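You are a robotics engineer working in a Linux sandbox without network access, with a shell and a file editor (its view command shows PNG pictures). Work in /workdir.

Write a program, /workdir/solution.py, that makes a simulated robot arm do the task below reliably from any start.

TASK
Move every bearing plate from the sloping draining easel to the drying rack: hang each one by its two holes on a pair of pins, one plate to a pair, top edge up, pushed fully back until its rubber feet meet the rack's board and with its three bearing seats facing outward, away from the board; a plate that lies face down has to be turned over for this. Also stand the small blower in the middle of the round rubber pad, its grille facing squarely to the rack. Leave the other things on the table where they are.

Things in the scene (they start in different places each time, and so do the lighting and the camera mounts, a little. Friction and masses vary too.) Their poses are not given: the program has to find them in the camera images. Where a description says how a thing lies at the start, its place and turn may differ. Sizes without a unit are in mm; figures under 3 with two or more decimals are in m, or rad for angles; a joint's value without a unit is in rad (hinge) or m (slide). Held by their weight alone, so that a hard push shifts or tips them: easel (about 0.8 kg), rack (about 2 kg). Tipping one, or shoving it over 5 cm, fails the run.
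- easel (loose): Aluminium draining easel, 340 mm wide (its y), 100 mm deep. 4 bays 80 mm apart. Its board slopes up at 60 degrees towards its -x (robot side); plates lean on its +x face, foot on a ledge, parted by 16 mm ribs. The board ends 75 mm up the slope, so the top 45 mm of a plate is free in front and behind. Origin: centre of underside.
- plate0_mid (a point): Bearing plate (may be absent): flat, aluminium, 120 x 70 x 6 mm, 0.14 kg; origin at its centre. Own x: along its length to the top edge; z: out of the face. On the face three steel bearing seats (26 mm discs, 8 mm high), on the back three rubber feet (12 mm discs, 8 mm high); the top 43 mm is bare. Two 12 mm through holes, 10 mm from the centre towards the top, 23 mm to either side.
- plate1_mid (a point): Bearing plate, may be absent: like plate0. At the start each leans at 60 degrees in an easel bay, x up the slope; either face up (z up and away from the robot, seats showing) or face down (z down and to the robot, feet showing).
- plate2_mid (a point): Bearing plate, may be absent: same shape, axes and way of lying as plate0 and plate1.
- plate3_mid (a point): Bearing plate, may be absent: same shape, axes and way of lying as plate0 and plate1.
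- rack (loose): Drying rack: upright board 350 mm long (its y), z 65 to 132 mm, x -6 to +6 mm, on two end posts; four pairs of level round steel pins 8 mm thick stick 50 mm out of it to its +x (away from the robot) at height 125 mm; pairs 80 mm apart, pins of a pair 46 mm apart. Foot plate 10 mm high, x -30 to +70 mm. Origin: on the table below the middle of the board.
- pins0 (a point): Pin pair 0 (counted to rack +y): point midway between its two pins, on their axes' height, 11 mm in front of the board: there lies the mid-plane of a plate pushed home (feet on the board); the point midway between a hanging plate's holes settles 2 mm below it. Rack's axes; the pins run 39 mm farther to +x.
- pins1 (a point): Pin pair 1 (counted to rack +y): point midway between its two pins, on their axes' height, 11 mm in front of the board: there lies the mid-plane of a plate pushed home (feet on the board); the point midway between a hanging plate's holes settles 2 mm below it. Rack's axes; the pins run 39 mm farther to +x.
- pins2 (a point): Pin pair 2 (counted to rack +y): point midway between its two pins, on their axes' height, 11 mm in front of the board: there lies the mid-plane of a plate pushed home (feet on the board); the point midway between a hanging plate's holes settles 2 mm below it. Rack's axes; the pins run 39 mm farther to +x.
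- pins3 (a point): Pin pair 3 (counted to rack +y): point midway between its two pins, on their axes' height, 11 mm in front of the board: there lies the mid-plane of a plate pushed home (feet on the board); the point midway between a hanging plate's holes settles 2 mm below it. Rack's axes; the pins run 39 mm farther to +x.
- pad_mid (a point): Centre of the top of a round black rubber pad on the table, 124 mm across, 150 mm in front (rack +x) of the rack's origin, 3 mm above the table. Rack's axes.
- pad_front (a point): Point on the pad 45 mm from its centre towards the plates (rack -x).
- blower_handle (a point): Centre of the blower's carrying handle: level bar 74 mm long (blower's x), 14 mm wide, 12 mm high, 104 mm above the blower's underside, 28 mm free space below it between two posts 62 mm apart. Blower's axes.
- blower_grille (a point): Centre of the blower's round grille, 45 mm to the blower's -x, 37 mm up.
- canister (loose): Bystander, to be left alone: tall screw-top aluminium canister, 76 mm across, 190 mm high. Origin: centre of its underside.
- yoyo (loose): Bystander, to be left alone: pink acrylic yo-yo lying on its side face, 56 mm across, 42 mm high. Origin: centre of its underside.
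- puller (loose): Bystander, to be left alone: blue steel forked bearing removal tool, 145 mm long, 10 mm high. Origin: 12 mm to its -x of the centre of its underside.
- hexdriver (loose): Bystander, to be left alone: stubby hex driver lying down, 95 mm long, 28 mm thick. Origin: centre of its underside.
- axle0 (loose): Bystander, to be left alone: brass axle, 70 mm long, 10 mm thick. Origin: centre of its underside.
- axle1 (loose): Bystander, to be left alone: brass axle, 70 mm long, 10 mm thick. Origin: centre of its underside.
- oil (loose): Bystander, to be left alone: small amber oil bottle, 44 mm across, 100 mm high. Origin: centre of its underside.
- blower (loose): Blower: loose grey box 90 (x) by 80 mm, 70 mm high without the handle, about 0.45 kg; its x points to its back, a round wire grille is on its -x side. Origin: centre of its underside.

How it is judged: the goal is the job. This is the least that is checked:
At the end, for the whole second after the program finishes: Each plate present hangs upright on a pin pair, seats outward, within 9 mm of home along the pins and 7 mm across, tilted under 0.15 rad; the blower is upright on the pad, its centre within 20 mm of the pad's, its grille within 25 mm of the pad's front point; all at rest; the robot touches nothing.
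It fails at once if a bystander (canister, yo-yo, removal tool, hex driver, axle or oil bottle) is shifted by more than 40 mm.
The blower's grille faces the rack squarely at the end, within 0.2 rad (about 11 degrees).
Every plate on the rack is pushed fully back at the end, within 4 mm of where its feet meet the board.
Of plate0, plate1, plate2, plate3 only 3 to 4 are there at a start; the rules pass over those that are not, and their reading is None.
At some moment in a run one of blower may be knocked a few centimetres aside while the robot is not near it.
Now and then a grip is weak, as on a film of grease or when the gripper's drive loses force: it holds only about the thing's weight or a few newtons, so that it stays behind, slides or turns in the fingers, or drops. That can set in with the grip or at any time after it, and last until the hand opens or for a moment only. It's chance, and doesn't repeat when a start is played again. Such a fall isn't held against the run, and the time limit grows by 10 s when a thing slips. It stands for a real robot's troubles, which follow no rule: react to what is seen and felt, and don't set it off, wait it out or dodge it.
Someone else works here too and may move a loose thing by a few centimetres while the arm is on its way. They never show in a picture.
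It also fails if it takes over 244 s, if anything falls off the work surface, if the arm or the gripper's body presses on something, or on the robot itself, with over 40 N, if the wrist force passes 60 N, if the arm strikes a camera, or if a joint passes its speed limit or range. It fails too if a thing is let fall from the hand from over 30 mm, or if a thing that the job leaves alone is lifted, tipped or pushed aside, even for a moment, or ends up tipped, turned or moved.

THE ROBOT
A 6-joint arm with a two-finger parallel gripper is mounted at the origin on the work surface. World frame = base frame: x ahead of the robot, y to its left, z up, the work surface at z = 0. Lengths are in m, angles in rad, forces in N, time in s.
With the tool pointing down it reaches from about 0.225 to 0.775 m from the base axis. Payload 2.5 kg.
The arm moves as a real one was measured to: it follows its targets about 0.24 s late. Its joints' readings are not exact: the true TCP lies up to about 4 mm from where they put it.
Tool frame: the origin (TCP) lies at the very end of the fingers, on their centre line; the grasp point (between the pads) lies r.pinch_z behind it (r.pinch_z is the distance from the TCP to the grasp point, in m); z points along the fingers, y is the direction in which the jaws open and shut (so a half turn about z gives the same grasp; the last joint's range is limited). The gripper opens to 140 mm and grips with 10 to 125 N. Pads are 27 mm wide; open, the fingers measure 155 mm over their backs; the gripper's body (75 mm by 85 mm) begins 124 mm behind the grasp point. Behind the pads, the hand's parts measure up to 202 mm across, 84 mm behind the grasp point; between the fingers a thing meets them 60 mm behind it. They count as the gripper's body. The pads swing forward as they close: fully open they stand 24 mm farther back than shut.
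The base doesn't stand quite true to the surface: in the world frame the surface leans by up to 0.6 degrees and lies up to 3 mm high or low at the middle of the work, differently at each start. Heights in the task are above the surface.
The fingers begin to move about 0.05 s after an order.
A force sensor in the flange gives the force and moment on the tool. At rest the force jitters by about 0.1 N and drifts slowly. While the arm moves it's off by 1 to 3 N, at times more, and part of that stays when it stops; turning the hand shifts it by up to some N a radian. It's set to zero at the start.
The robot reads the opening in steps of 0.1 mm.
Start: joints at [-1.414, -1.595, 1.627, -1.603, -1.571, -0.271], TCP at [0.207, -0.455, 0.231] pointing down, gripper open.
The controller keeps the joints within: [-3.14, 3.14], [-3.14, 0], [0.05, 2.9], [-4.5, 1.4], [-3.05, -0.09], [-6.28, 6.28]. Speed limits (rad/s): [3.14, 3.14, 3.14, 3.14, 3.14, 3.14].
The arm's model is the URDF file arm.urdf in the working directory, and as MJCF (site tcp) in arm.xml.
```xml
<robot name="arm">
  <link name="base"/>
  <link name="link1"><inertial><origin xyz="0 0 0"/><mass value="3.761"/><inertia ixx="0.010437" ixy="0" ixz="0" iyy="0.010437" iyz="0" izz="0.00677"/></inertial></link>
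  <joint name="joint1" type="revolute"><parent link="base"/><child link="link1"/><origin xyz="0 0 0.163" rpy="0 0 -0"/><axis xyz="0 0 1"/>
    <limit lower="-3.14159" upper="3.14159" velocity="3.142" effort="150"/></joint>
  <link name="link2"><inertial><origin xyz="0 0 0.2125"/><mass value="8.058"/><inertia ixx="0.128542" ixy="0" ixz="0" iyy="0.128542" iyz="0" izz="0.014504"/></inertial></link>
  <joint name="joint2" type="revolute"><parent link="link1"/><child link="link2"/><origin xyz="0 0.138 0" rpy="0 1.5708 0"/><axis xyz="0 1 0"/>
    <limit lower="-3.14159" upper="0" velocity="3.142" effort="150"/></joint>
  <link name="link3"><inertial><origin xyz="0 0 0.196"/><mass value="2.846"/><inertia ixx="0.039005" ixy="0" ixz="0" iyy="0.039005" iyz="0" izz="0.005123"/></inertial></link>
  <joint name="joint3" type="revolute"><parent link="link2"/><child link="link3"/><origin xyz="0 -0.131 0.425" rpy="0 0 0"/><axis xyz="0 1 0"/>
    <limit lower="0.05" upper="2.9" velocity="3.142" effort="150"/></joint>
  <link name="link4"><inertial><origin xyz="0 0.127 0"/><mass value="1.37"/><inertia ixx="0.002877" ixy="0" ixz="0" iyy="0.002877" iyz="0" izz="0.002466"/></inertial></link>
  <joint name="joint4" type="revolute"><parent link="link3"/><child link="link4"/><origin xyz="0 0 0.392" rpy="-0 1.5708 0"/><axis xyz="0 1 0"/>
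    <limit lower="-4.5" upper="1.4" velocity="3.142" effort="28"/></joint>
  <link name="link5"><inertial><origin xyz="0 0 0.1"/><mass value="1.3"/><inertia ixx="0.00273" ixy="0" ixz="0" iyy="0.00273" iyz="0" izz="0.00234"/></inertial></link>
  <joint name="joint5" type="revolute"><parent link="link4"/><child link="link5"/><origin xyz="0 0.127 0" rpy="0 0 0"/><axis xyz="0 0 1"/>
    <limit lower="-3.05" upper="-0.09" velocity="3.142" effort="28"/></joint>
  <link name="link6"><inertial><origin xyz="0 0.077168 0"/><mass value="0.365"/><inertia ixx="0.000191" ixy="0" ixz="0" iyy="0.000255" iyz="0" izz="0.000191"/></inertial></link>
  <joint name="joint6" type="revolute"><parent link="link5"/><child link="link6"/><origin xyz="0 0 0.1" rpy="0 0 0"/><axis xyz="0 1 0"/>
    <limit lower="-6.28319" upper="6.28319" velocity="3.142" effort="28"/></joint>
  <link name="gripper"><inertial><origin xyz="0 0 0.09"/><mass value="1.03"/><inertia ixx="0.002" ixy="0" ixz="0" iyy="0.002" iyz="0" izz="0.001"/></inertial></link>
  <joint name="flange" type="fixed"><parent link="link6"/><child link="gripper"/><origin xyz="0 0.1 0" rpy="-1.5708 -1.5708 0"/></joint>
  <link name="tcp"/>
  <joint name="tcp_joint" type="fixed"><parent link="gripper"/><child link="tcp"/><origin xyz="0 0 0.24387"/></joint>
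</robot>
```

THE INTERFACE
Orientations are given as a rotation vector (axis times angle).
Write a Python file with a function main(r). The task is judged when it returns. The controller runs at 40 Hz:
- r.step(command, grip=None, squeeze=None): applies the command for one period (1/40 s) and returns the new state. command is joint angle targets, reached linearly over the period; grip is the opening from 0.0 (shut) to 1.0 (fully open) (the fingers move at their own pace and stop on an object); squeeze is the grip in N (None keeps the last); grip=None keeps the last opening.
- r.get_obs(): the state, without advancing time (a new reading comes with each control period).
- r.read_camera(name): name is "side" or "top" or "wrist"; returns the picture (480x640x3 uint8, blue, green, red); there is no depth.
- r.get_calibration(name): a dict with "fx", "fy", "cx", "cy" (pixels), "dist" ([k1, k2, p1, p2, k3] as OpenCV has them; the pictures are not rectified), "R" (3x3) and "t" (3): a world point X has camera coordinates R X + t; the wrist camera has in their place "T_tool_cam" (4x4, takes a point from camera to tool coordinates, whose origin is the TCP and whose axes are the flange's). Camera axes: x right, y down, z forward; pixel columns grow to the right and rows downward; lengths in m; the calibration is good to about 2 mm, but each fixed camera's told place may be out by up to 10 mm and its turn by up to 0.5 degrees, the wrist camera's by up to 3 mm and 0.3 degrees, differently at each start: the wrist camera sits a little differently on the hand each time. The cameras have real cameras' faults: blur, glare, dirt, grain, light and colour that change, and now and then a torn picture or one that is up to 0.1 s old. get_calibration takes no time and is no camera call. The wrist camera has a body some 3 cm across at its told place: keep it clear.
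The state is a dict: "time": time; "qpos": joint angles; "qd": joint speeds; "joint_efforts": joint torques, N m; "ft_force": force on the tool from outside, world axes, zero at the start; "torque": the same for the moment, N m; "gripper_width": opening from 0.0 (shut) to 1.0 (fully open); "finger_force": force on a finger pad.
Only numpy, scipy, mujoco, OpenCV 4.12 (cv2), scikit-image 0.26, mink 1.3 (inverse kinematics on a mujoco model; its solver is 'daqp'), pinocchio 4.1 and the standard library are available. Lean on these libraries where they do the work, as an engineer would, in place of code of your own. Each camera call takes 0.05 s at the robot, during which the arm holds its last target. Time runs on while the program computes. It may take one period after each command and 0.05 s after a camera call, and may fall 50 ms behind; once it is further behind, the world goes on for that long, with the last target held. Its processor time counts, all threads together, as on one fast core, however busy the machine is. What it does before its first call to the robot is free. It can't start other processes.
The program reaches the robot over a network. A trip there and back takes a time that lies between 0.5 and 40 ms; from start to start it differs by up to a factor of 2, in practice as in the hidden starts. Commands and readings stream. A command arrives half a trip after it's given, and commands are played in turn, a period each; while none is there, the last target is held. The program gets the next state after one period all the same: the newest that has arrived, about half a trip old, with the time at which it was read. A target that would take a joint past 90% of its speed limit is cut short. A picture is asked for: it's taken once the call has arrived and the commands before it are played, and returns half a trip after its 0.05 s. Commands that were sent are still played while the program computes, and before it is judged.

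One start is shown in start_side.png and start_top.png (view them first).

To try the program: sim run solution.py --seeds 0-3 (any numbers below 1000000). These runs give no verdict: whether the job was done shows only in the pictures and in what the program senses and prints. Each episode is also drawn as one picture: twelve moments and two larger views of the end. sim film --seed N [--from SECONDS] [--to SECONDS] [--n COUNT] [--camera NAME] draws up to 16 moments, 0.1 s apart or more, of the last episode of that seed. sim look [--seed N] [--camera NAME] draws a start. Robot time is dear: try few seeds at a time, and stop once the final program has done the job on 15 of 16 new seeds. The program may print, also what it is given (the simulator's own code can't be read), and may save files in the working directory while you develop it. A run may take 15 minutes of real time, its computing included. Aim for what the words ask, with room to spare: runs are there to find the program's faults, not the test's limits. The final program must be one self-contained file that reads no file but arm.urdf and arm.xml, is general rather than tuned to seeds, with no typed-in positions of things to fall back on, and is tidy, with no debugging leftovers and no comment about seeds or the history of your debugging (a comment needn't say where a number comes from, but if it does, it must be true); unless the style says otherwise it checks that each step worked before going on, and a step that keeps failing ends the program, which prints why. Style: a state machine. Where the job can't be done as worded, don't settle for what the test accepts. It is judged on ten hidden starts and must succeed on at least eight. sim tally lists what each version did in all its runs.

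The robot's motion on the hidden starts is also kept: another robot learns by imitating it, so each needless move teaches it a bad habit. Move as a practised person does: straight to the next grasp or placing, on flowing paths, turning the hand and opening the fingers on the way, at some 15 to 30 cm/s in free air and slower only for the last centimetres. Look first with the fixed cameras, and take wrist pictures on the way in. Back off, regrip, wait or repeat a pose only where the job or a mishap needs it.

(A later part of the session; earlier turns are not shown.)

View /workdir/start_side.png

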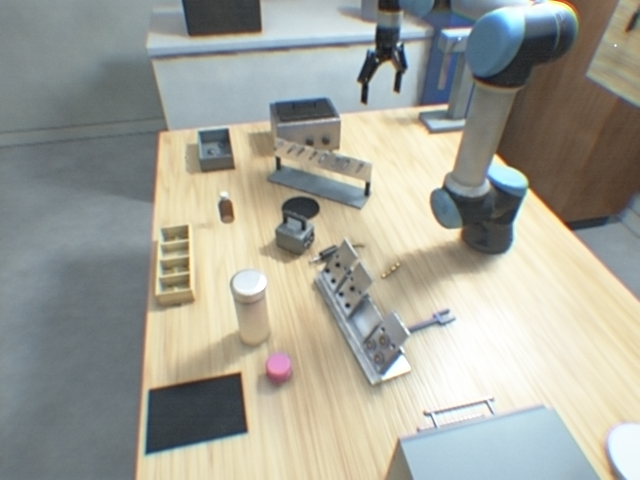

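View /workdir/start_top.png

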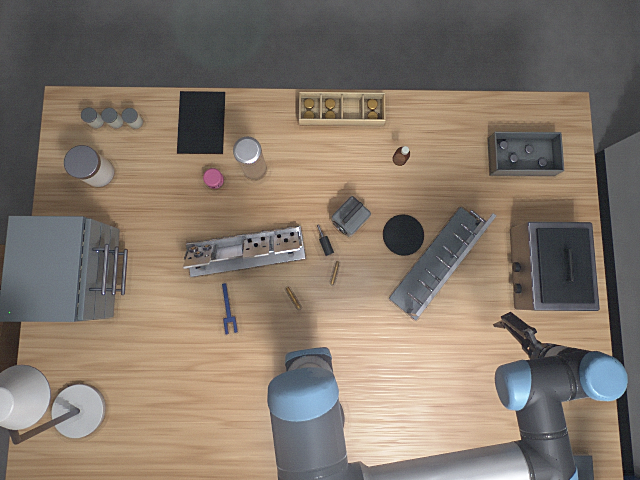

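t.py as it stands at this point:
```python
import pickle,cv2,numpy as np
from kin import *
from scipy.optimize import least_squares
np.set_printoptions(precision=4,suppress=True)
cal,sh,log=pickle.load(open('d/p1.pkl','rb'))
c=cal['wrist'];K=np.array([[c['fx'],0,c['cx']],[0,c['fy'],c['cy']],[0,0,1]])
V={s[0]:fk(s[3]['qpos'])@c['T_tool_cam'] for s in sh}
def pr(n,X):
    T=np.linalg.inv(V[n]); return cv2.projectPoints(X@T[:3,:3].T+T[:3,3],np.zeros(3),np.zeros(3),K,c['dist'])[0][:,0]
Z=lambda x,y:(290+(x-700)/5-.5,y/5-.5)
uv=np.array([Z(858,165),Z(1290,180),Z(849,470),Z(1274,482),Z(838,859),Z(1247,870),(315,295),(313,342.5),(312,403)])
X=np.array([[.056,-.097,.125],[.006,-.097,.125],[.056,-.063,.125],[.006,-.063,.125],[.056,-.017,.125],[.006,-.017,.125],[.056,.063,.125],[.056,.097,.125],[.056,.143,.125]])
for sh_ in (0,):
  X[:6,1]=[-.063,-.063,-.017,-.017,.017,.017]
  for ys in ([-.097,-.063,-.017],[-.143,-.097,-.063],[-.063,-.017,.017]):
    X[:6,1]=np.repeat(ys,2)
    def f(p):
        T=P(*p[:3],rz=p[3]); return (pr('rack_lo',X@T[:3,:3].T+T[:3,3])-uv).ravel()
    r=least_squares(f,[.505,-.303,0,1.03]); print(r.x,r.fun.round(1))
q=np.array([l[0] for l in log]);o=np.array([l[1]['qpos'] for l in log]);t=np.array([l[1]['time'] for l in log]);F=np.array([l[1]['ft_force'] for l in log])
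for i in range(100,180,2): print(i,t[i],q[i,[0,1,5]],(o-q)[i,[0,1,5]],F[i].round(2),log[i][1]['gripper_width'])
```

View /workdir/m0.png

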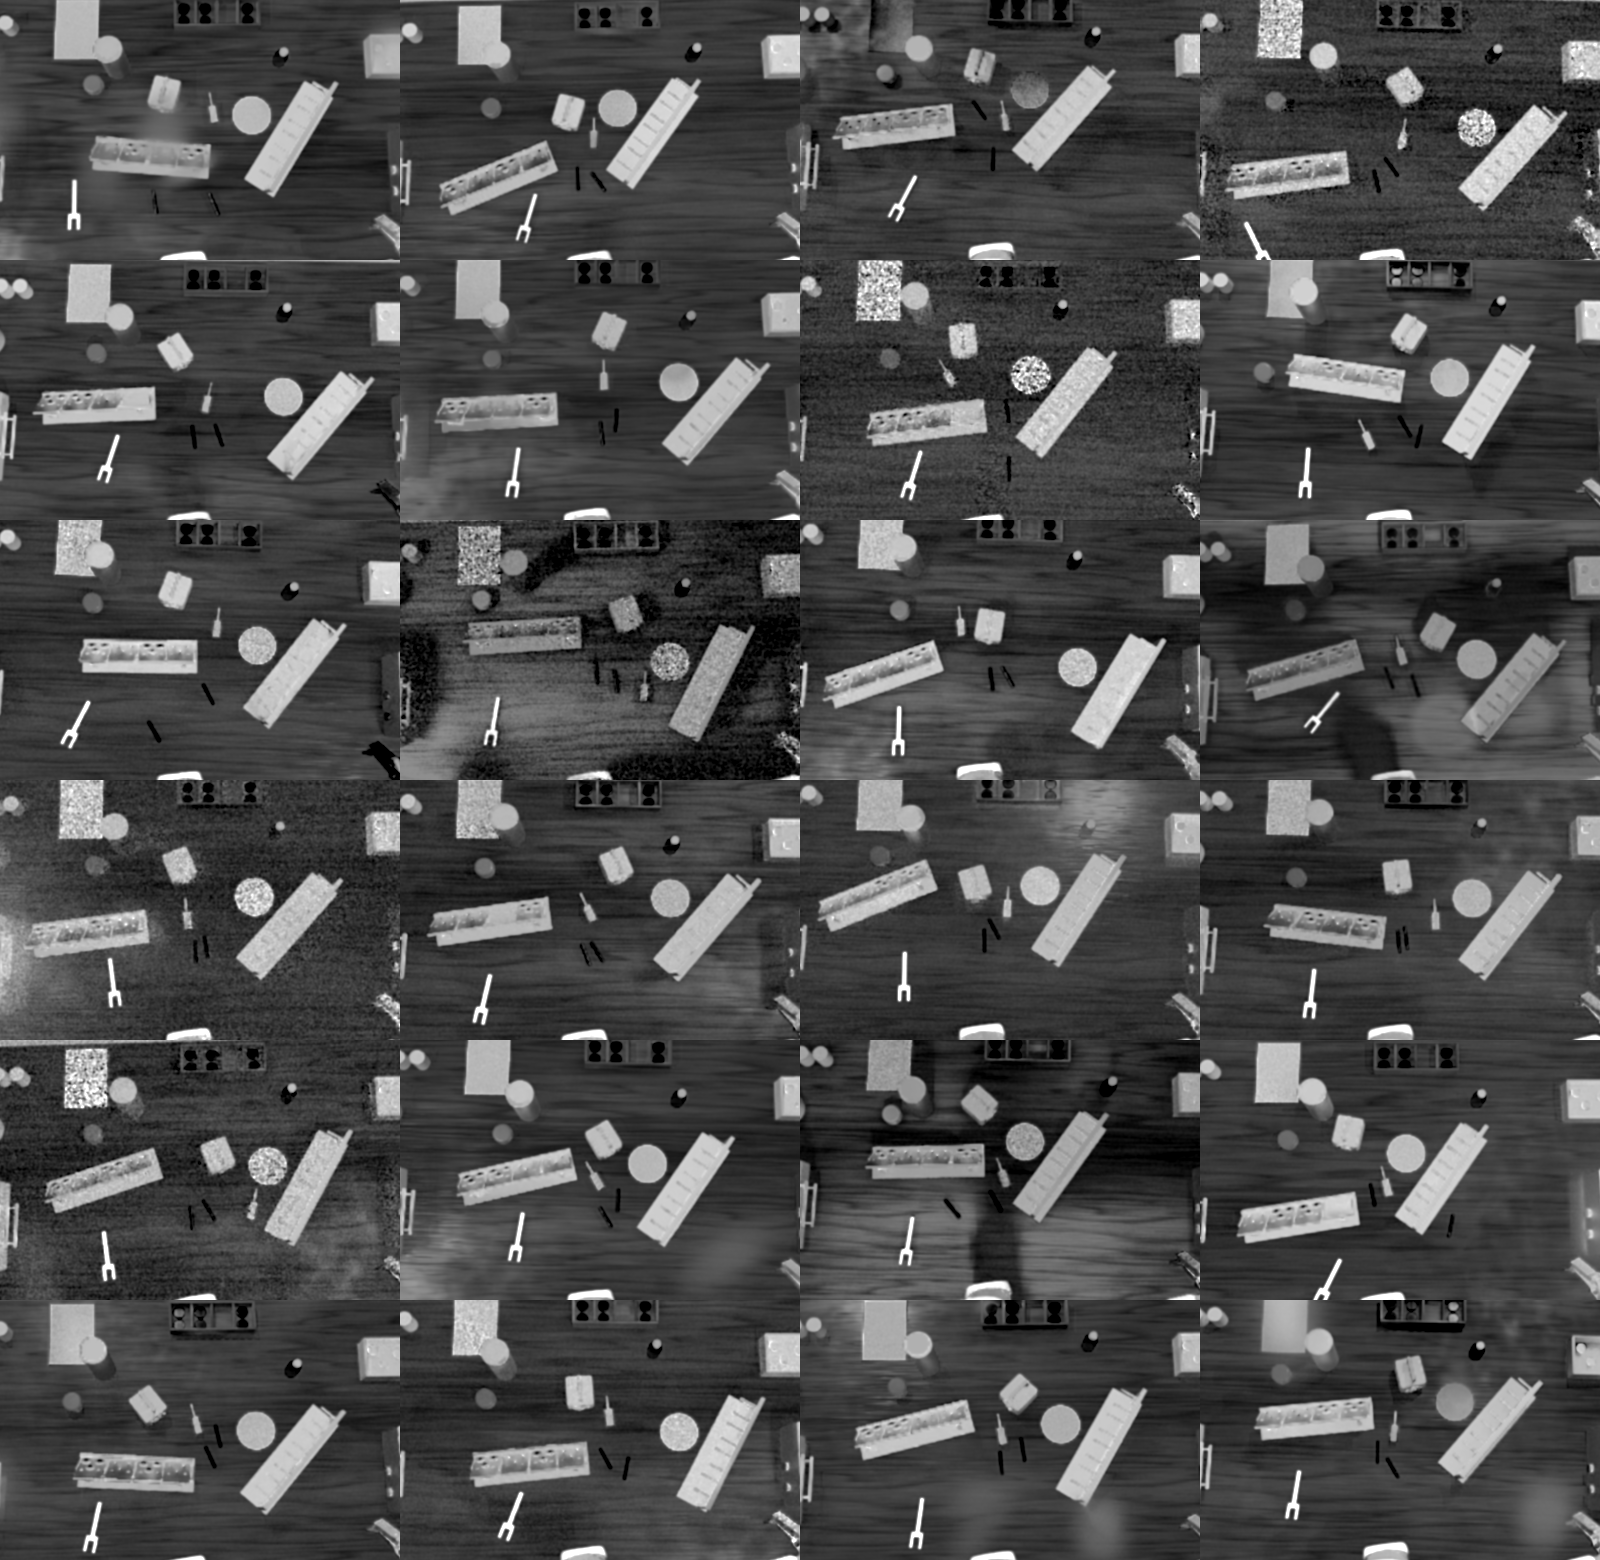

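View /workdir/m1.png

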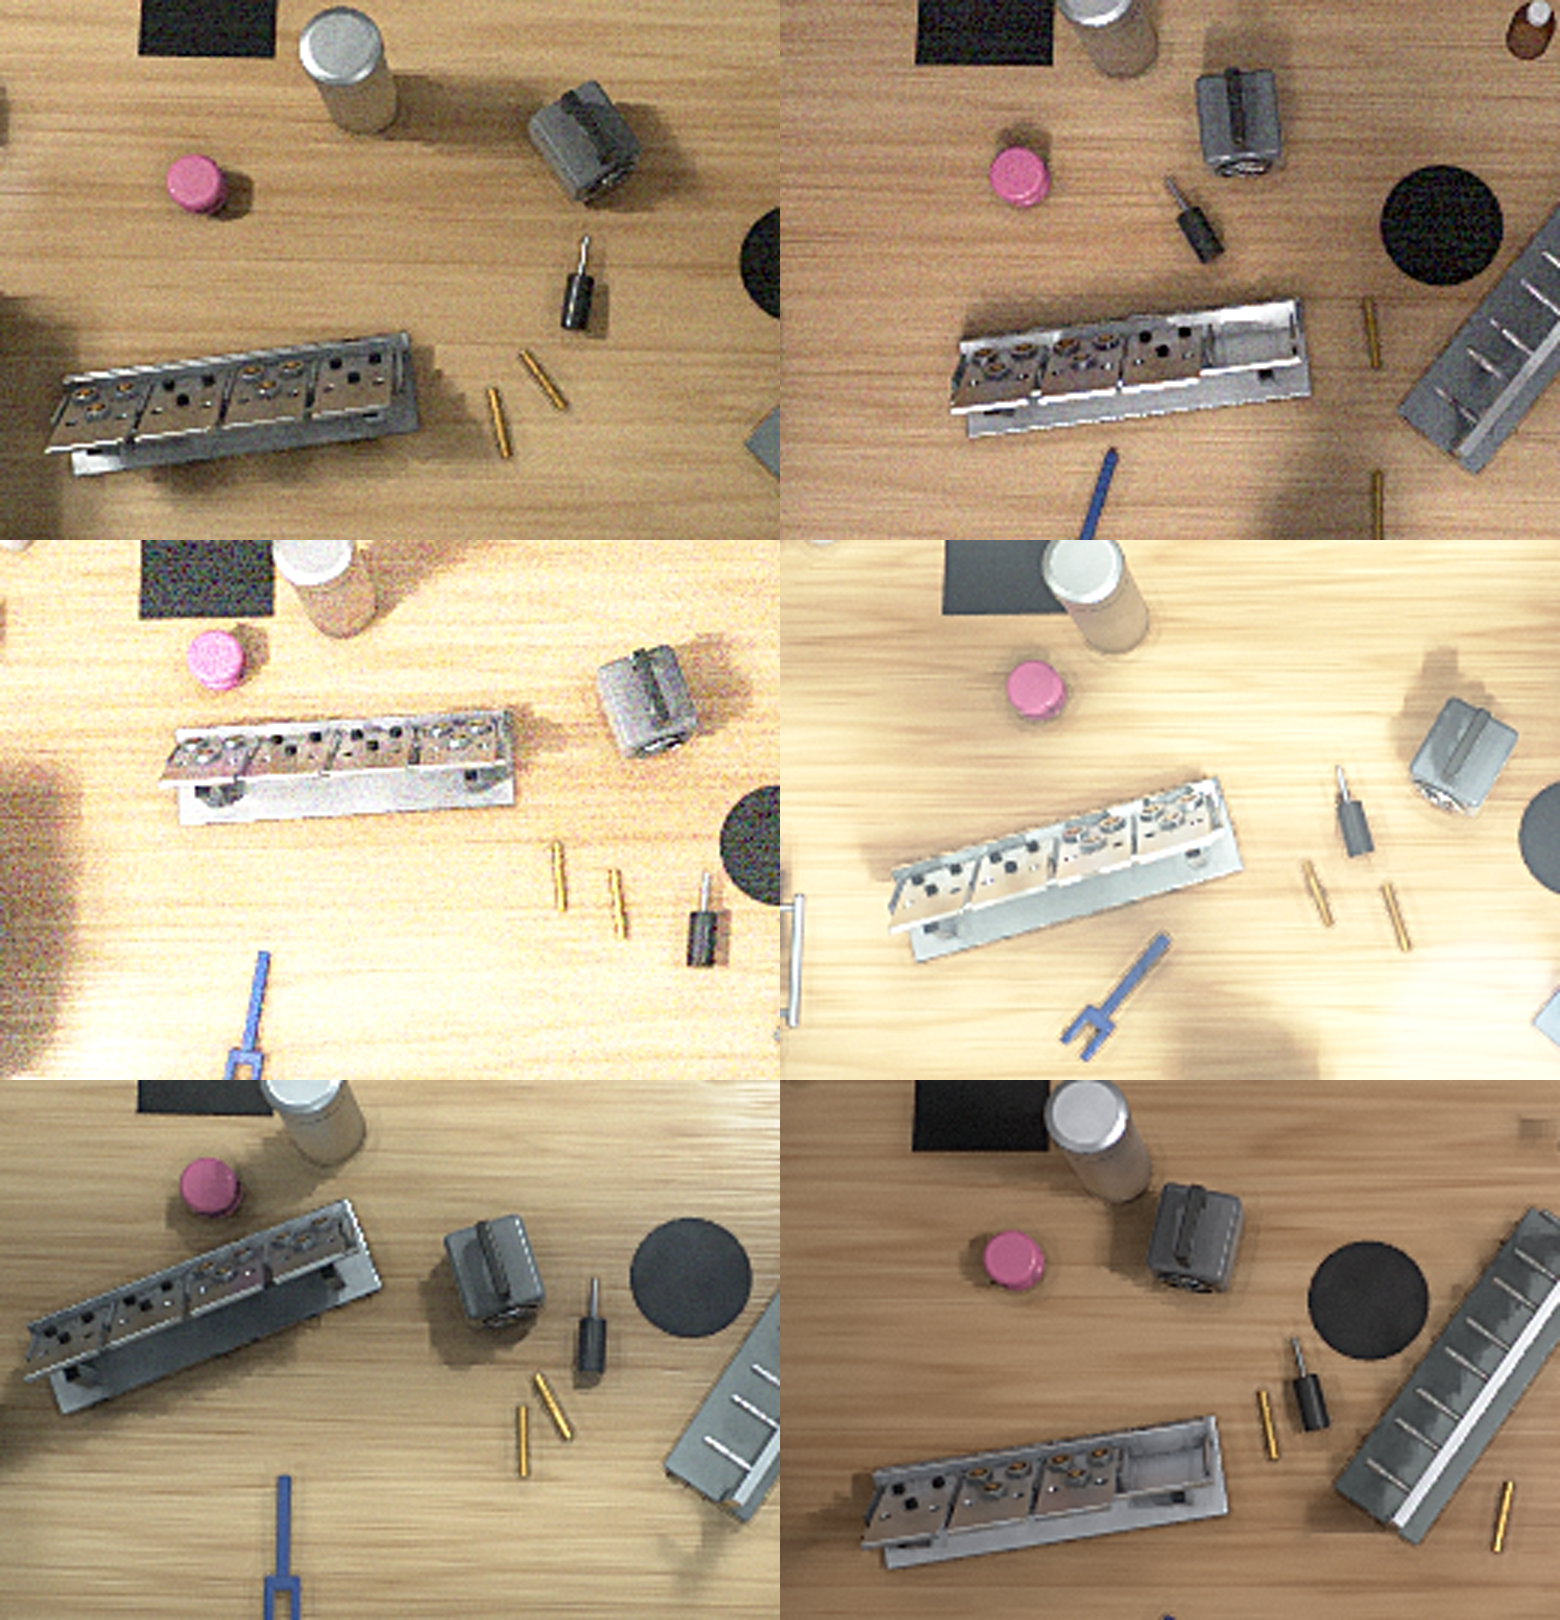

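```bash
cd /workdir; mkdir -p src; cat > src/a_head.py <<'E'
"""Hang the bearing plates on the drying rack and stand the blower on its pad.

Things are found by matching wire models of them to edges in the pictures: roughly with the
top camera, then exactly with the wrist camera. Before a plate goes onto its pins, plate and
pins are measured in one and the same wrist picture, so that the errors of the arm and of the
camera's mount cancel. The job itself is the state machine in class Job. Units: m, rad, N, s.
"""
import itertools
from collections import namedtuple

import cv2
import mink
import mujoco
import numpy as np
from scipy.interpolate import BSpline
from scipy.spatial.transform import Rotation

cv2.setNumThreads(1)


# ---------------------------------------------------------------- frames

def frame(x=0.0, y=0.0, z=0.0, rx=0.0, ry=0.0, rz=0.0):
    """4x4 pose from a position and a rotation vector."""
    T = np.eye(4)
    T[:3, :3] = cv2.Rodrigues(np.array([rx, ry, rz], float))[0]
    T[:3, 3] = x, y, z
    return T


def inv(T):
    return np.linalg.inv(T)


def apply(T, points):
    return np.asarray(points) @ T[:3, :3].T + T[:3, 3]


def unit(v):
    return v / (np.linalg.norm(v, axis=-1, keepdims=True) + 1e-12)


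def yaw_of(T):
    return np.arctan2(T[1, 0], T[0, 0])


def rotvec(R):
    return Rotation.from_matrix(R).as_rotvec()


def shifted(T, offset):
    """T moved by an offset given in world axes."""
    return frame(*offset) @ T


def span(reach, step):
    """Offsets from -reach to reach, zero among them."""
    n = int(round(reach / step))
    return np.arange(-n, n + 1) * step

E
cat > src/b_models.py <<'E'

# ---------------------------------------------------------------- shapes

X, Y, Z = np.eye(3)
BAYS = (-0.12, -0.04, 0.04, 0.12)          # y of the easel's bays and of the rack's pin pairs
PIN_HEIGHT, PIN_TIP, PIN_HOME = 0.125, 0.056, 0.017
HOLES = 0.010                              # plate x of the holes
STUDS = ((0.0, 0.0), (-0.038, 0.019), (-0.038, -0.019))   # plate x, y of the seats and feet
PAD_OFFSET, PAD_RADIUS = 0.150, 0.062
HANDLE_HEIGHT = 0.104
UP, DOWN = 1, -1                           # which way a plate's face looks
LEAN = frame(-0.002, 0, 0.081) @ frame(ry=-2 * np.pi / 3) @ frame(rx=np.pi)   # plate in easel
UPRIGHT = frame(ry=-np.pi / 2) @ frame(rx=np.pi)                              # plate in rack
TURN_OVER = frame(rx=np.pi)

# What an edge looks like: darker inside, greyer inside than the wooden table, or any contrast.
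DARK, GREY, ANY = range(3)
Edges = namedtuple('Edges', 'point along outward kind')
Box = namedtuple('Box', 'pose half')


def join(*parts):
    return Edges(*map(np.concatenate, zip(*parts)))


def pick(edges, keep):
    return Edges(*(a[keep] for a in edges))


def moved(T, e):
    return Edges(apply(T, e.point), e.along @ T[:3, :3].T, e.outward @ T[:3, :3].T, e.kind)


def line(a, b, outward, kind, n):
    a, b = np.asarray(a, float), np.asarray(b, float)
    ones = np.ones((n, 1))
    return Edges(a + (b - a) * ((np.arange(n) + 0.5) / n)[:, None], ones * unit(b - a),
                 ones * outward, np.full(n, kind))


def circle(centre, radius, kind, n, sign=1):
    angle = np.arange(n) * 2 * np.pi / n
    out = np.c_[np.cos(angle), np.sin(angle), np.zeros(n)]
    return Edges(np.asarray(centre) + radius * out, np.cross(Z, out), sign * out, np.full(n, kind))


def flanks(a, b, radius, eye, kind, n):
    """The two straight outlines of a cylinder from a to b, seen from eye."""
    a, b = np.asarray(a, float), np.asarray(b, float)
    side = unit(np.cross(b - a, eye - a))
    return join(*(line(a + s * radius * side, b + s * radius * side, s * side, kind, n)
                  for s in (1, -1)))


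def box(x, y, z, pose=np.eye(4)):
    limits = np.array([x, y, z], float)
    return Box(pose @ frame(*limits.mean(1)), np.abs(np.diff(limits)[:, 0]) / 2)


def blocked(boxes, eye, points, reach=0.998):
    """Which rays from eye meet a box within reach times the way to their point."""
    hit = np.zeros(len(points), bool)
    for b in boxes:
        back = inv(b.pose)
        origin = apply(back, eye)
        ray = apply(back, points) - origin + 1e-12
        t0, t1 = (-b.half - origin) / ray, (b.half - origin) / ray
        enter, leave = np.minimum(t0, t1).max(1), np.maximum(t0, t1).min(1)
        hit |= (enter < leave) & (enter < reach)
    return hit


def box_outline(b, eye, step):
    """Edges of a box between a face that looks at eye and one that looks away."""
    local = apply(inv(b.pose), eye)
    axes, parts = np.eye(3), []
    for i, s, t in itertools.product(range(3), (1, -1), (1, -1)):
        j, k = (i + 1) % 3, (i + 2) % 3
        if (s * local[j] > b.half[j]) != (t * local[k] > b.half[k]):
            middle = s * b.half[j] * axes[j] + t * b.half[k] * axes[k]
            outward = unit(np.cross(axes[i], local - middle))
            parts.append(line(middle - b.half[i] * axes[i], middle + b.half[i] * axes[i],
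                              outward * np.sign(outward @ middle), ANY,
                              max(1, int(2 * b.half[i] / step))))
    return moved(b.pose, join(*parts))


def outline(boxes, eye, step):
    """Visible outlines of grey boxes; those seen against the table are of kind GREY."""
    e = join(*(box_outline(b, eye, step) for b in boxes))
    e = pick(e, ~blocked(boxes, eye, e.point))
    e.kind[~blocked(boxes, eye, e.point + 0.003 * e.outward, np.inf)] = GREY
    return e


def plate_box(pose=np.eye(4)):
    return box((-0.060, 0.060), (-0.035, 0.035), (-0.003, 0.003), pose)


def bay_pose(bay):
    return frame(y=BAYS[bay]) @ LEAN


def hanging_pose(pair):
    return frame(PIN_HOME, BAYS[pair], PIN_HEIGHT - 0.002 - HOLES) @ UPRIGHT


EASEL_BOXES = [box((-0.050, 0.050), (-0.170, 0.170), (0, 0.008)),
               box((-0.066, 0.015), (-0.166, 0.166), (-0.017, -0.011), LEAN),
               box((-0.066, -0.060), (-0.166, 0.166), (-0.011, 0.017), LEAN)]
RACK_FOOT = box((-0.030, 0.070), (-0.175, 0.175), (0, 0.010))
RACK_BOARD = box((-0.006, 0.006), (-0.175, 0.175), (0.065, 0.132))
BLOWER_BODY = box((-0.044, 0.044), (-0.039, 0.039), (0.002, 0.069))
BLOWER_HANDLE = box((-0.037, 0.037), (-0.007, 0.007), (0.098, 0.110))


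# A model is a function from the eye, in the thing's own frame, to the edges seen from there.

def easel_model(eye):
    e = outline(EASEL_BOXES, eye, 0.012)
    hidden = blocked([plate_box(bay_pose(b)) for b in range(4)], eye, e.point)
    return pick(e, (e.kind == GREY) & ~hidden)


def pin_edges(eye, pairs, n):
    parts = []
    for pair, side in itertools.product(pairs, (-0.023, 0.023)):
        y = BAYS[pair] + side
        parts.append(flanks((0.014, y, PIN_HEIGHT), (PIN_TIP - 0.002, y, PIN_HEIGHT), 0.004, eye,
                            ANY, n))
        parts.append(line((PIN_TIP, y - 0.003, PIN_HEIGHT), (PIN_TIP, y + 0.003, PIN_HEIGHT), X,
                          ANY, n // 3))
    return join(*parts)


def rack_model(taken=(), pins=0):
    """The rack with plates on the pairs in taken; pins is the number of points on a pin's flank."""
    plates = [plate_box(hanging_pose(p)) for p in taken]

    def model(eye):
        e = outline([RACK_FOOT, RACK_BOARD], eye, 0.012)
        e = pick(e, (e.kind == GREY) | (e.point[:, 2] > 0.13))
        if pins:
            e = join(e, pin_edges(eye, range(4), pins))
        return pick(e, ~blocked(plates + [RACK_BOARD], eye, e.point))
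    return model


def pad_model(eye):
    return circle((0, 0, 0.003), PAD_RADIUS, DARK, 60)


def blower_model(eye):
    handle = box_outline(BLOWER_HANDLE, eye, 0.004)
    handle.kind[:] = DARK
    body = box_outline(BLOWER_BODY, eye, 0.007)
    body.kind[:] = GREY
    return join(handle, pick(body, ~blocked([BLOWER_HANDLE], eye, body.point)))


def stud_edges(face, eye):
    """The bearings' dark rings or the black feet on the +z side of a plate."""
    parts = []
    for x, y in STUDS:
        if face == UP:
            parts += [circle((x, y, 0.0115), 0.0078, DARK, 14),
                      circle((x, y, 0.0115), 0.0050, DARK, 10, sign=-1)]
        else:
            top, root = (circle((x, y, z), 0.006, DARK, 20) for z in (0.011, 0.003))
            near = top.outward @ (eye - (x, y, 0)) > 0
            parts += [pick(top, ~near), pick(root, near)]
    return join(*parts)


def plate_model(face):
    """A plate seen from +z, where it shows its seats (UP) or its feet (DOWN)."""
    def model(eye):
        rim = [line((0.060, -0.034, z), (0.060, 0.034, z), X, ANY, 8) for z in (0.003, -0.003)]
        rim += [line((0.015, y, 0.003), (0.058, y, 0.003), np.sign(y) * Y, ANY, 7)
                for y in (0.035, -0.035)]
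        return join(stud_edges(face, eye), *rim)
    return model


def edge_on_model(eye):
    """A plate seen from beyond its top edge, as the wrist camera sees it between the fingers."""
    s = np.sign(eye[1])
    x, y = STUDS[1][0], s * STUDS[1][1]
    corners = [line((cx, cy, -0.002), (cx, cy, 0.002), np.sign(cy) * Y, ANY, n)
               for cx, cy, n in ((0.060, s * 0.035, 6), (0.060, -s * 0.035, 6),
                                 (-0.060, s * 0.035, 3))]
    sides = [line((0.060, s * 0.018, z), (0.060, s * 0.033, z), np.sign(z) * Z, ANY, 3)
             for z in (0.003, -0.003)]
    foot = flanks((x, y, -0.0045), (x, y, -0.010), 0.006, eye, DARK, 5)
    sole = line((x, y - 0.004, -0.011), (x, y + 0.004, -0.011), -Z, DARK, 4)
    seat = flanks((x, y, 0.0065), (x, y, 0.010), 0.013, eye, ANY, 3)
    return join(*corners, *sides, foot, sole, pick(seat, seat.outward[:, 1] * s > 0))


def open_fingers_model(eye):
    """Outlines of the fingertips, fully open, in the tool frame."""
    parts = []
    for s in (1, -1):
        inner, outer, w, tip = s * 0.070, s * 0.0775, 0.0135, -0.024
        parts += [line((w, inner, tip), (-w, inner, tip), -s * Y, DARK, 12),
                  line((w, inner, tip), (w, outer, tip), X, DARK, 6),
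                  line((w, outer, tip), (w, outer, tip - 0.035), X, DARK, 12)]
    return join(*parts)

E
cat > src/c_vision.py <<'E'

# ---------------------------------------------------------------- vision

Fit = namedtuple('Fit', 'pose score')


class Picture:
    """A camera picture, the camera's pose, and the matching of models to the picture."""

    def __init__(self, image, calibration, pose):
        self.image, self.calibration, self.pose = image, calibration, pose
        self.free = np.ones(image.shape[:2], np.uint8)      # 0 where the robot hides the scene
        floor = 4 + 0.2 * np.median(image[::8, ::8])
        blue, green, red = cv2.split(cv2.LUT(image, np.log(np.arange(256) + floor).astype('f4')))
        self.light, self.grey = (blue + 2 * green + red) / 4, blue - red
        self._gradients = {}

    def project(self, points):
        c = self.calibration
        p = apply(inv(self.pose), points)
        x, y = (p[..., i] / np.maximum(p[..., 2], 0.01) for i in range(2))
        k1, k2, p1, p2, k3 = c['dist']
        r2 = x * x + y * y
        radial = 1 + r2 * (k1 + r2 * (k2 + r2 * k3))
        u = x * radial + 2 * p1 * x * y + p2 * (r2 + 2 * x * x)
        v = y * radial + 2 * p2 * x * y + p1 * (r2 + 2 * y * y)
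        return np.stack([c['fx'] * u + c['cx'], c['fy'] * v + c['cy']], -1).astype('f4')

    def shows(self, pixels):
        u, v = np.rint(pixels).astype(int).T
        h, w = self.free.shape
        inside = (u > 3) & (u < w - 4) & (v > 3) & (v < h - 4)
        return inside & (self.free[v * inside, u * inside] > 0)

    def gradients(self, blur):
        """Four channels: the steps in brightness and in greyness, each along u and v."""
        if blur not in self._gradients:
            channels = []
            for plane, sigma in ((self.light, blur), (self.grey, max(blur, 1.2))):
                smooth = cv2.GaussianBlur(plane, (0, 0), sigma)
                gain = 2.5 * np.hypot(sigma, 0.8) / 8
                channels += [cv2.Sobel(smooth, cv2.CV_32F, *d, scale=gain) for d in ((1, 0), (0, 1))]
            self._gradients[blur] = cv2.merge(channels)
        return self._gradients[blur]

    def lay_out(self, model, pose):
        """The model's edges in view, in its own frame, with their pixels and outward normals."""
        e = model(apply(inv(pose), self.pose[:3, 3]))
        pixels, ahead, outside = self.project(
            apply(pose, np.stack([e.point, e.point + 1e-3 * e.along, e.point + 1e-3 * e.outward])))
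        normals = unit(ahead - pixels)[:, ::-1] * np.float32([1, -1])
        normals *= np.where(((outside - pixels) * normals).sum(1) < 0, -1, 1)[:, None]
        keep = self.shows(pixels)
        return pick(e, keep), pixels[keep], normals[keep]

    def response(self, kinds, pixels, normals, blur):
        """Step across each edge, positive if of the right kind, and the step along it.

        pixels has one row for each edge point and one column for each place tried.
        """
        g = cv2.remap(self.gradients(blur), pixels.astype('f4', copy=False), None, cv2.INTER_LINEAR)
        nu, nv = normals[:, :1], normals[:, 1:]
        light, grey = g[..., 0] * nu + g[..., 1] * nv, g[..., 2] * nu + g[..., 3] * nv
        kinds = kinds[:, None]
        across = np.where(kinds == DARK, light,
                          np.where(kinds == GREY, -1.5 * grey, np.hypot(light, 0.7 * grey)))
        along = np.where(kinds == GREY, 1.5 * (g[..., 2] * nv - g[..., 3] * nu),
                         g[..., 0] * nv - g[..., 1] * nu)
        return across, along

    def agreement(self, kinds, pixels, normals, blur):
        """Mean over the edge points, for each place tried: near 1 on a match, near 0 off it."""
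        across, along = self.response(kinds, pixels, normals, blur)
        return ((across * np.abs(across) - 0.5 * along ** 2 * (kinds == ANY)[:, None])
                / (across ** 2 + along ** 2 + 0.12 ** 2)).mean(0)

    def score(self, model, pose, blur=0.8):
        e, pixels, normals = self.lay_out(model, pose)
        if len(pixels) < 12:
            return 0.0
        return float(self.agreement(e.kind, pixels[:, None], normals, blur)[0])

    def search(self, model, poses, reach, step, blur, axes=(X, Y)):
        """Best match among the poses, each also tried at a grid of shifts along two world axes."""
        grid = np.array(list(itertools.product(*(span(r, step) for r in np.broadcast_to(reach, 2)))),
                        'f4')
        best = Fit(poses[0], -1.0)
        for pose in poses:
            e, pixels, normals = self.lay_out(model, pose)
            if len(pixels) < 12:
                continue
            points = apply(pose, e.point)
            rates = np.stack([self.project(points + 0.01 * a) - pixels for a in axes], 1) / 0.01
            scores = self.agreement(e.kind, pixels[:, None] + grid @ rates, normals, blur)
            i = scores.argmax()
            if scores[i] > best.score:
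                best = Fit(shifted(pose, grid[i] @ np.array(axes)), float(scores[i]))
        return best

    def refine(self, model, start, sigma, windows=(4, 2.5, 1.5), prior=None):
        """Fit the model to the nearest edges by robust least squares.

        sigma says how far the pose may be from prior along and about the prior's own axes.
        """
        prior = start if prior is None else prior
        offset = inv(prior) @ start
        sigma = np.asarray(sigma) + 1e-9
        p = np.r_[offset[:3, 3], rotvec(offset[:3, :3])] / sigma
        for window in windows:
            pose = prior @ frame(*p * sigma)
            e, pixels, normals = self.lay_out(model, pose)
            if len(pixels) < 12:
                return Fit(pose, 0.0)
            steps = span(window + 0.5, 0.5).astype('f4')
            across, _ = self.response(e.kind, pixels[:, None] + steps[:, None] * normals[:, None],
                                      normals, 0.8)
            left, mid, right = across[:, :-2], across[:, 1:-1], across[:, 2:]
            peaks = (mid >= left) & (mid > right) & (mid > 0.02)
            merit = peaks * mid * np.exp(-0.5 * (steps[1:-1] / window) ** 2)
            at = np.arange(len(pixels)), merit.argmax(1)
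            bend = np.minimum(left[at] - 2 * mid[at] + right[at], -1e-6)
            gap = np.where(peaks[at], steps[1:-1][at[1]] + 0.25 * (left[at] - right[at]) / bend, 0)
            trust = peaks[at] * mid[at] ** 2 / (mid[at] ** 2 + 0.1 ** 2)
            nudged = np.stack([apply(prior @ frame(*p * sigma + d), e.point) for d in 1e-3 * np.eye(6)])
            J = ((self.project(nudged) - pixels) * normals).sum(2).T * sigma / 1e-3
            change = np.zeros(6)
            for scale in (window / 2, window / 3, window / 4):
                w = trust / (1 + ((gap - J @ change) / max(scale, 0.5)) ** 2) / 0.7 ** 2
                change = np.linalg.solve(J.T * w @ J + np.eye(6), J.T * w @ gap - p)
            p += change
        pose = prior @ frame(*p * sigma)
        return Fit(pose, self.score(model, pose))


ON_TABLE = (0.02, 0.02, 0, 0, 0, 0.1)      # refine's sigma for a thing at a known height


def turns(pose, reach, step):
    return [pose @ frame(rz=a) for a in span(reach, step)]


def relocate(picture, model, pose, reach=0.06, turn=0.3):
    """Find a thing in the top picture near where it was."""
    near = picture.refine(model, picture.search(model, [pose], 0.009, 0.003, 1.2).pose, ON_TABLE)
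    if near.score > 0.65:
        return near
    rough = picture.search(model, turns(pose, turn, 0.06), reach, 0.006, 2.0)
    return max(near, picture.refine(model, rough.pose, ON_TABLE), key=lambda f: f.score)


def patches(picture, plane, height, size, angles, count):
    """Poses of the likeliest oblongs within reach in which plane is higher than around them."""
    cell = 0.008
    xs, ys = np.arange(0.0, 1.0, cell), np.arange(-0.8, 0.8, cell)
    ground = np.stack(np.meshgrid(xs, ys, [height], indexing='ij'), -1)[:, :, 0]
    view = cv2.remap(cv2.GaussianBlur(plane, (0, 0), 1.5), picture.project(ground), None,
                     cv2.INTER_LINEAR, borderMode=cv2.BORDER_REPLICATE)
    u, v = np.meshgrid(*[span(np.hypot(*size) / 2 + 0.03, cell)] * 2, indexing='ij')
    maps = []
    for a in angles:
        out = np.maximum(np.abs(u * np.cos(a) + v * np.sin(a)) - size[0] / 2,
                         np.abs(v * np.cos(a) - u * np.sin(a)) - size[1] / 2)
        inside, around = out < 0, (out > cell) & (out < 0.03)
        maps.append(cv2.filter2D(view, -1, (inside / inside.sum() - around / around.sum()).astype('f4')))
    radius = np.hypot(ground[..., 0], ground[..., 1])
    best = np.where((radius > 0.22) & (radius < 0.82), np.max(maps, 0), -np.inf)
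    which, poses = np.argmax(maps, 0), []
    for _ in range(count):
        at = np.unravel_index(best.argmax(), best.shape)
        poses.append(frame(*ground[at][:2], rz=angles[which[at]]))
        best[np.linalg.norm(ground - ground[at], axis=2) < 0.6 * max(size)] = -np.inf
    return poses


def best_of(fits):
    return max(fits, key=lambda f: f.score)


def find_fixtures(picture):
    """Pad, rack and easel in a top picture, with nothing known beforehand."""
    pad = best_of(picture.refine(pad_model, picture.search(pad_model, [p], 0.02, 0.004, 2.0).pose,
                                 ON_TABLE)
                  for p in patches(picture, -picture.light, 0, (0.11, 0.11), [0], 4))
    bars = patches(picture, picture.grey, 0.03, (0.10, 0.35), span(np.pi / 2, np.pi / 20), 4)
    facing = [b if b[:3, 0] @ (pad.pose - b)[:3, 3] > 0 else b @ frame(rz=np.pi) for b in bars]
    i = np.argmin([np.linalg.norm(apply(b, 0.13 * X) - pad.pose[:3, 3]) for b in facing])
    rack = relocate(picture, rack_model(), facing[i] @ frame(-0.015), 0.04, 0.12)
    others = [b if b[:3, 0] @ b[:3, 3] > 0 else b @ frame(rz=np.pi) for b in bars[:i] + bars[i + 1:]]
    easel = best_of(relocate(picture, easel_model, b, 0.03, 0.12) for b in others)
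    return pad, rack, easel


def find_blower(picture):
    """The blower in a top picture; which end has the grille is left open."""
    spots = patches(picture, picture.grey, 0.05, (0.09, 0.09), [0], 10)
    rough = [picture.search(blower_model, turns(p, np.pi / 2, 0.2), 0.018, 0.006, 1.2) for p in spots]
    return best_of(picture.refine(blower_model, f.pose, ON_TABLE)
                   for f in sorted(rough, key=lambda f: -f.score)[:3])

E
cat > dev.py <<'E'
import pickle,glob,cv2,numpy as np,time
np.set_printoptions(precision=4,suppress=True,linewidth=170)
def load(*parts):
    ns={}; exec(compile(''.join(open(f).read() for f in sorted(glob.glob('src/*.py')) if f[4] in parts),'sol','exec'),ns); return ns
globals().update(load('a','b','c'))
def fixed(im,c):
    T=np.eye(4);T[:3,:3]=c['R'];T[:3,3]=c['t']; return Picture(im,c,inv(T))
def draw(pic,items,k=2,roi=None,gain=True):
    im=pic.image
    if gain: im=np.clip(im*(140/max(np.median(im),1)),0,255).astype(np.uint8) if np.median(im)<120 else im
    z=cv2.resize(im,None,fx=k,fy=k,interpolation=cv2.INTER_CUBIC)
    for m,T in items:
        e,px,n=pic.lay_out(m,T)
        for p,kd in zip(px,e.kind): cv2.circle(z,tuple(int(a) for a in ((p+.5)*k-.5)*16),16,[(0,0,255),(255,0,0),(0,200,0)][kd],-1,cv2.LINE_AA,4)
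    if roi: z=z[roi[1]*k:roi[3]*k,roi[0]*k:roi[2]*k]
    return z
def grid(I,n):
    I=list(I); I+=[I[0]*0]*(-len(I)%n); return np.vstack([np.hstack(I[i:i+n]) for i in range(0,len(I),n)])
def txt(im,s,y=16): return cv2.putText(np.ascontiguousarray(im),s,(4,y),0,.5,(255,0,0),2)
def xy(T): return np.r_[T[:3,3]*1e3,np.degrees(yaw_of(T))].round(1)
E
cat > t.py <<'E'
from dev import *
S=[pickle.load(open(f,'rb')) for f in sorted(glob.glob('d/start*'))]
I=[]
for i,(cal,ims,o) in enumerate(S):
    t=time.process_time(); p=fixed(ims['top'][0],cal['top']); pad,rack,easel=find_fixtures(p); t1=time.process_time(); b=find_blower(p)
    print(i,[round(f.score,2) for f in (pad,rack,easel,b)],(apply(inv(rack.pose),pad.pose[:3,3])*1e3).round(1),xy(rack.pose),xy(easel.pose),xy(b.pose),round(t1-t,2),round(time.process_time()-t1,2))
    I.append(draw(p,[(pad_model,pad.pose),(rack_model(),rack.pose),(easel_model,easel.pose),(blower_model,b.pose)],2,(130,120,510,320)))
cv2.imwrite('m0.png',grid(I[:8],2))
E
OMP_NUM_THREADS=1 python t.py
```

View /workdir/m0.png

```text
0 [0.98, 0.92, 0.82, 0.77] [150.5  -0.4  -0. ] [ 511.8 -297.6   -0.    57. ] [470.2 127.1   0.   -5.4] [652.2  86.3  -0.  -14.6] 0.27 0.4
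1 [0.98, 0.94, 0.87, 0.81] [149.1   1.8   0. ] [ 519.  -169.4   -0.    52.8] [403.5 307.8  -0.   21.6] [590.6  97.1  -0.  -14.9] 0.27 0.37
2 [0.99, 0.9, 0.94, 0.77] [150.    0.5   0. ] [ 553.8 -197.    -0.    49.2] [530.  315.3  -0.    8.4] [710.3  69.7  -0.  -12.7] 0.26 0.38
3 [0.99, 0.9, 0.87, 0.81] [150.7  -0.4  -0. ] [ 464.8 -359.6   -0.    47.6] [416.5 307.7  -0.    8.2] [681.2 -28.1  -0.   34.2] 0.24 0.39
4 [0.99, 0.87, 0.95, 0.81] [149.6   1.1   0. ] [ 430.8 -360.    -0.    48.9] [494.7 309.8  -0.    2.9] [652.5  77.5  -0.   30.8] 0.29 0.38
5 [0.98, 0.91, 0.9, 0.79] [149.7  -0.5   0. ] [ 454.5 -360.6   -0.    47.3] [475.3 284.7  -0.    2. ] [706.6 -44.   -0.  -22.7] 0.23 0.39
6 [0.98, 0.92, 0.87, 0.84] [149.9   0.8  -0. ] [ 505.4 -230.5   -0.    51.8] [450.4 190.9  -0.    8. ] [690.4  90.4  -0.    8.3] 0.21 0.42
7 [0.99, 0.93, 0.95, 0.8] [150.1  -0.2  -0. ] [ 510.1 -267.9   -0.    58.9] [577.5 169.5  -0.   -7.1] [709.8 -13.3  -0.  -30.1] 0.24 0.36
8 [0.99, 0.87, 0.95, 0.84] [150.4   0.3   0. ] [ 471.6 -318.8   -0.    52.1] [522.4 151.1  -0.    0.7] [717.3  51.8  -0.  -17.4] 0.27 0.33
9 [0.98, 0.89, 0.32, 0.74] [150.4   1.1   0. ] [ 444.2 -349.4   -0.    60. ] [ 138.  -795.7   -0.    -2.4] [660.4 -87.9  -0.   15.7] 0.27 0.38
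10 [0.99, 0.93, 0.95, 0.8] [150.4   0.8  -0. ] [ 398.3 -382.1   -0.    58.9] [440.7 326.2  -0.   20.2] [589.7  14.1  -0.   -7.1] 0.26 0.8
11 [0.94, 0.72, 0.88, 0.66] [149.7   1.4   0. ] [ 410.2 -338.3   -0.    49. ] [478.1 291.   -0.   16.1] [ 583.  -104.     0.   -30.3] 0.34 0.32
12 [0.98, 0.91, 0.91, 0.72] [150.5  -0.1  -0. ] [ 483.6 -274.4    0.    47. ] [480.2 329.2  -0.    6.7] [676.2  59.6  -0.   20.9] 0.21 0.38
13 [0.98, 0.84, 0.93, 0.82] [150.    0.2   0. ] [ 483.5 -334.3   -0.    48.2] [510.4 308.5  -0.    8.6] [671.5 -55.2  -0.   22. ] 0.28 0.4
14 [0.97, 0.89, 0.94, 0.73] [150.2   0.7   0. ] [ 520.4 -255.4   -0.    57.5] [557.4 355.7  -0.   23.9] [593.8  68.1   0.   19.1] 0.23 0.4
15 [0.97, 0.86, 0.88, 0.75] [150.3   1.   -0. ] [ 480.2 -324.3   -0.    52.1] [478.3 228.   -0.   -6. ] [625.7  23.   -0.    8.4] 0.26 0.42
16 [0.98, 0.9, 0.93, 0.85] [151.   -0.1  -0. ] [ 483.  -336.6   -0.    59. ] [528.4 286.9  -0.   17. ] [589.5 -54.4  -0.   18.5] 0.26 0.43
17 [0.98, 0.94, 0.87, 0.84] [149.9   1.   -0. ] [ 463.4 -247.8   -0.    55.7] [502.  262.7  -0.   14.1] [609.9   8.   -0.   30.7] 0.25 0.4
18 [0.98, 0.88, 0.92, 0.8] [149.8   2.1  -0. ] [ 529.8 -185.6   -0.    55. ] [546.7 229.1  -0.    2.6] [714.5  74.9  -0.   47. ] 0.23 0.37
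19 [0.98, 0.95, 0.94, 0.75] [150.2   1.5  -0. ] [ 526.4 -151.    -0.    55. ] [416.7 285.3  -0.    9.3] [664.7 145.2  -0.  -10.9] 0.24 0.36
20 [0.98, 0.91, 0.41, 0.78] [150.9   0.1  -0. ] [ 461.5 -299.3    0.    48.5] [ 474.4 -670.6    0.   -89.9] [636.6 134.2  -0.   36.2] 0.26 0.32
21 [0.98, 0.87, 0.9, 0.78] [151.3  -0.3   0. ] [ 453.1 -406.8   -0.    61.2] [428.9 171.6   0.    6.1] [639.2  29.9   0.    4.3] 0.21 0.37
22 [0.98, 0.9, 0.94, 0.82] [150.6  -0.1   0. ] [ 478.4 -305.9   -0.    58.8] [545.6 255.   -0.   13.8] [640.7 -52.   -0.  -43.7] 0.29 0.47
23 [0.96, 0.93, 0.9, 0.82] [150.3   0.6   0. ] [ 519.2 -296.    -0.    49.5] [558.3 238.4  -0.    6.3] [692.8 -42.4  -0.   13.2] 0.25 0.41
```

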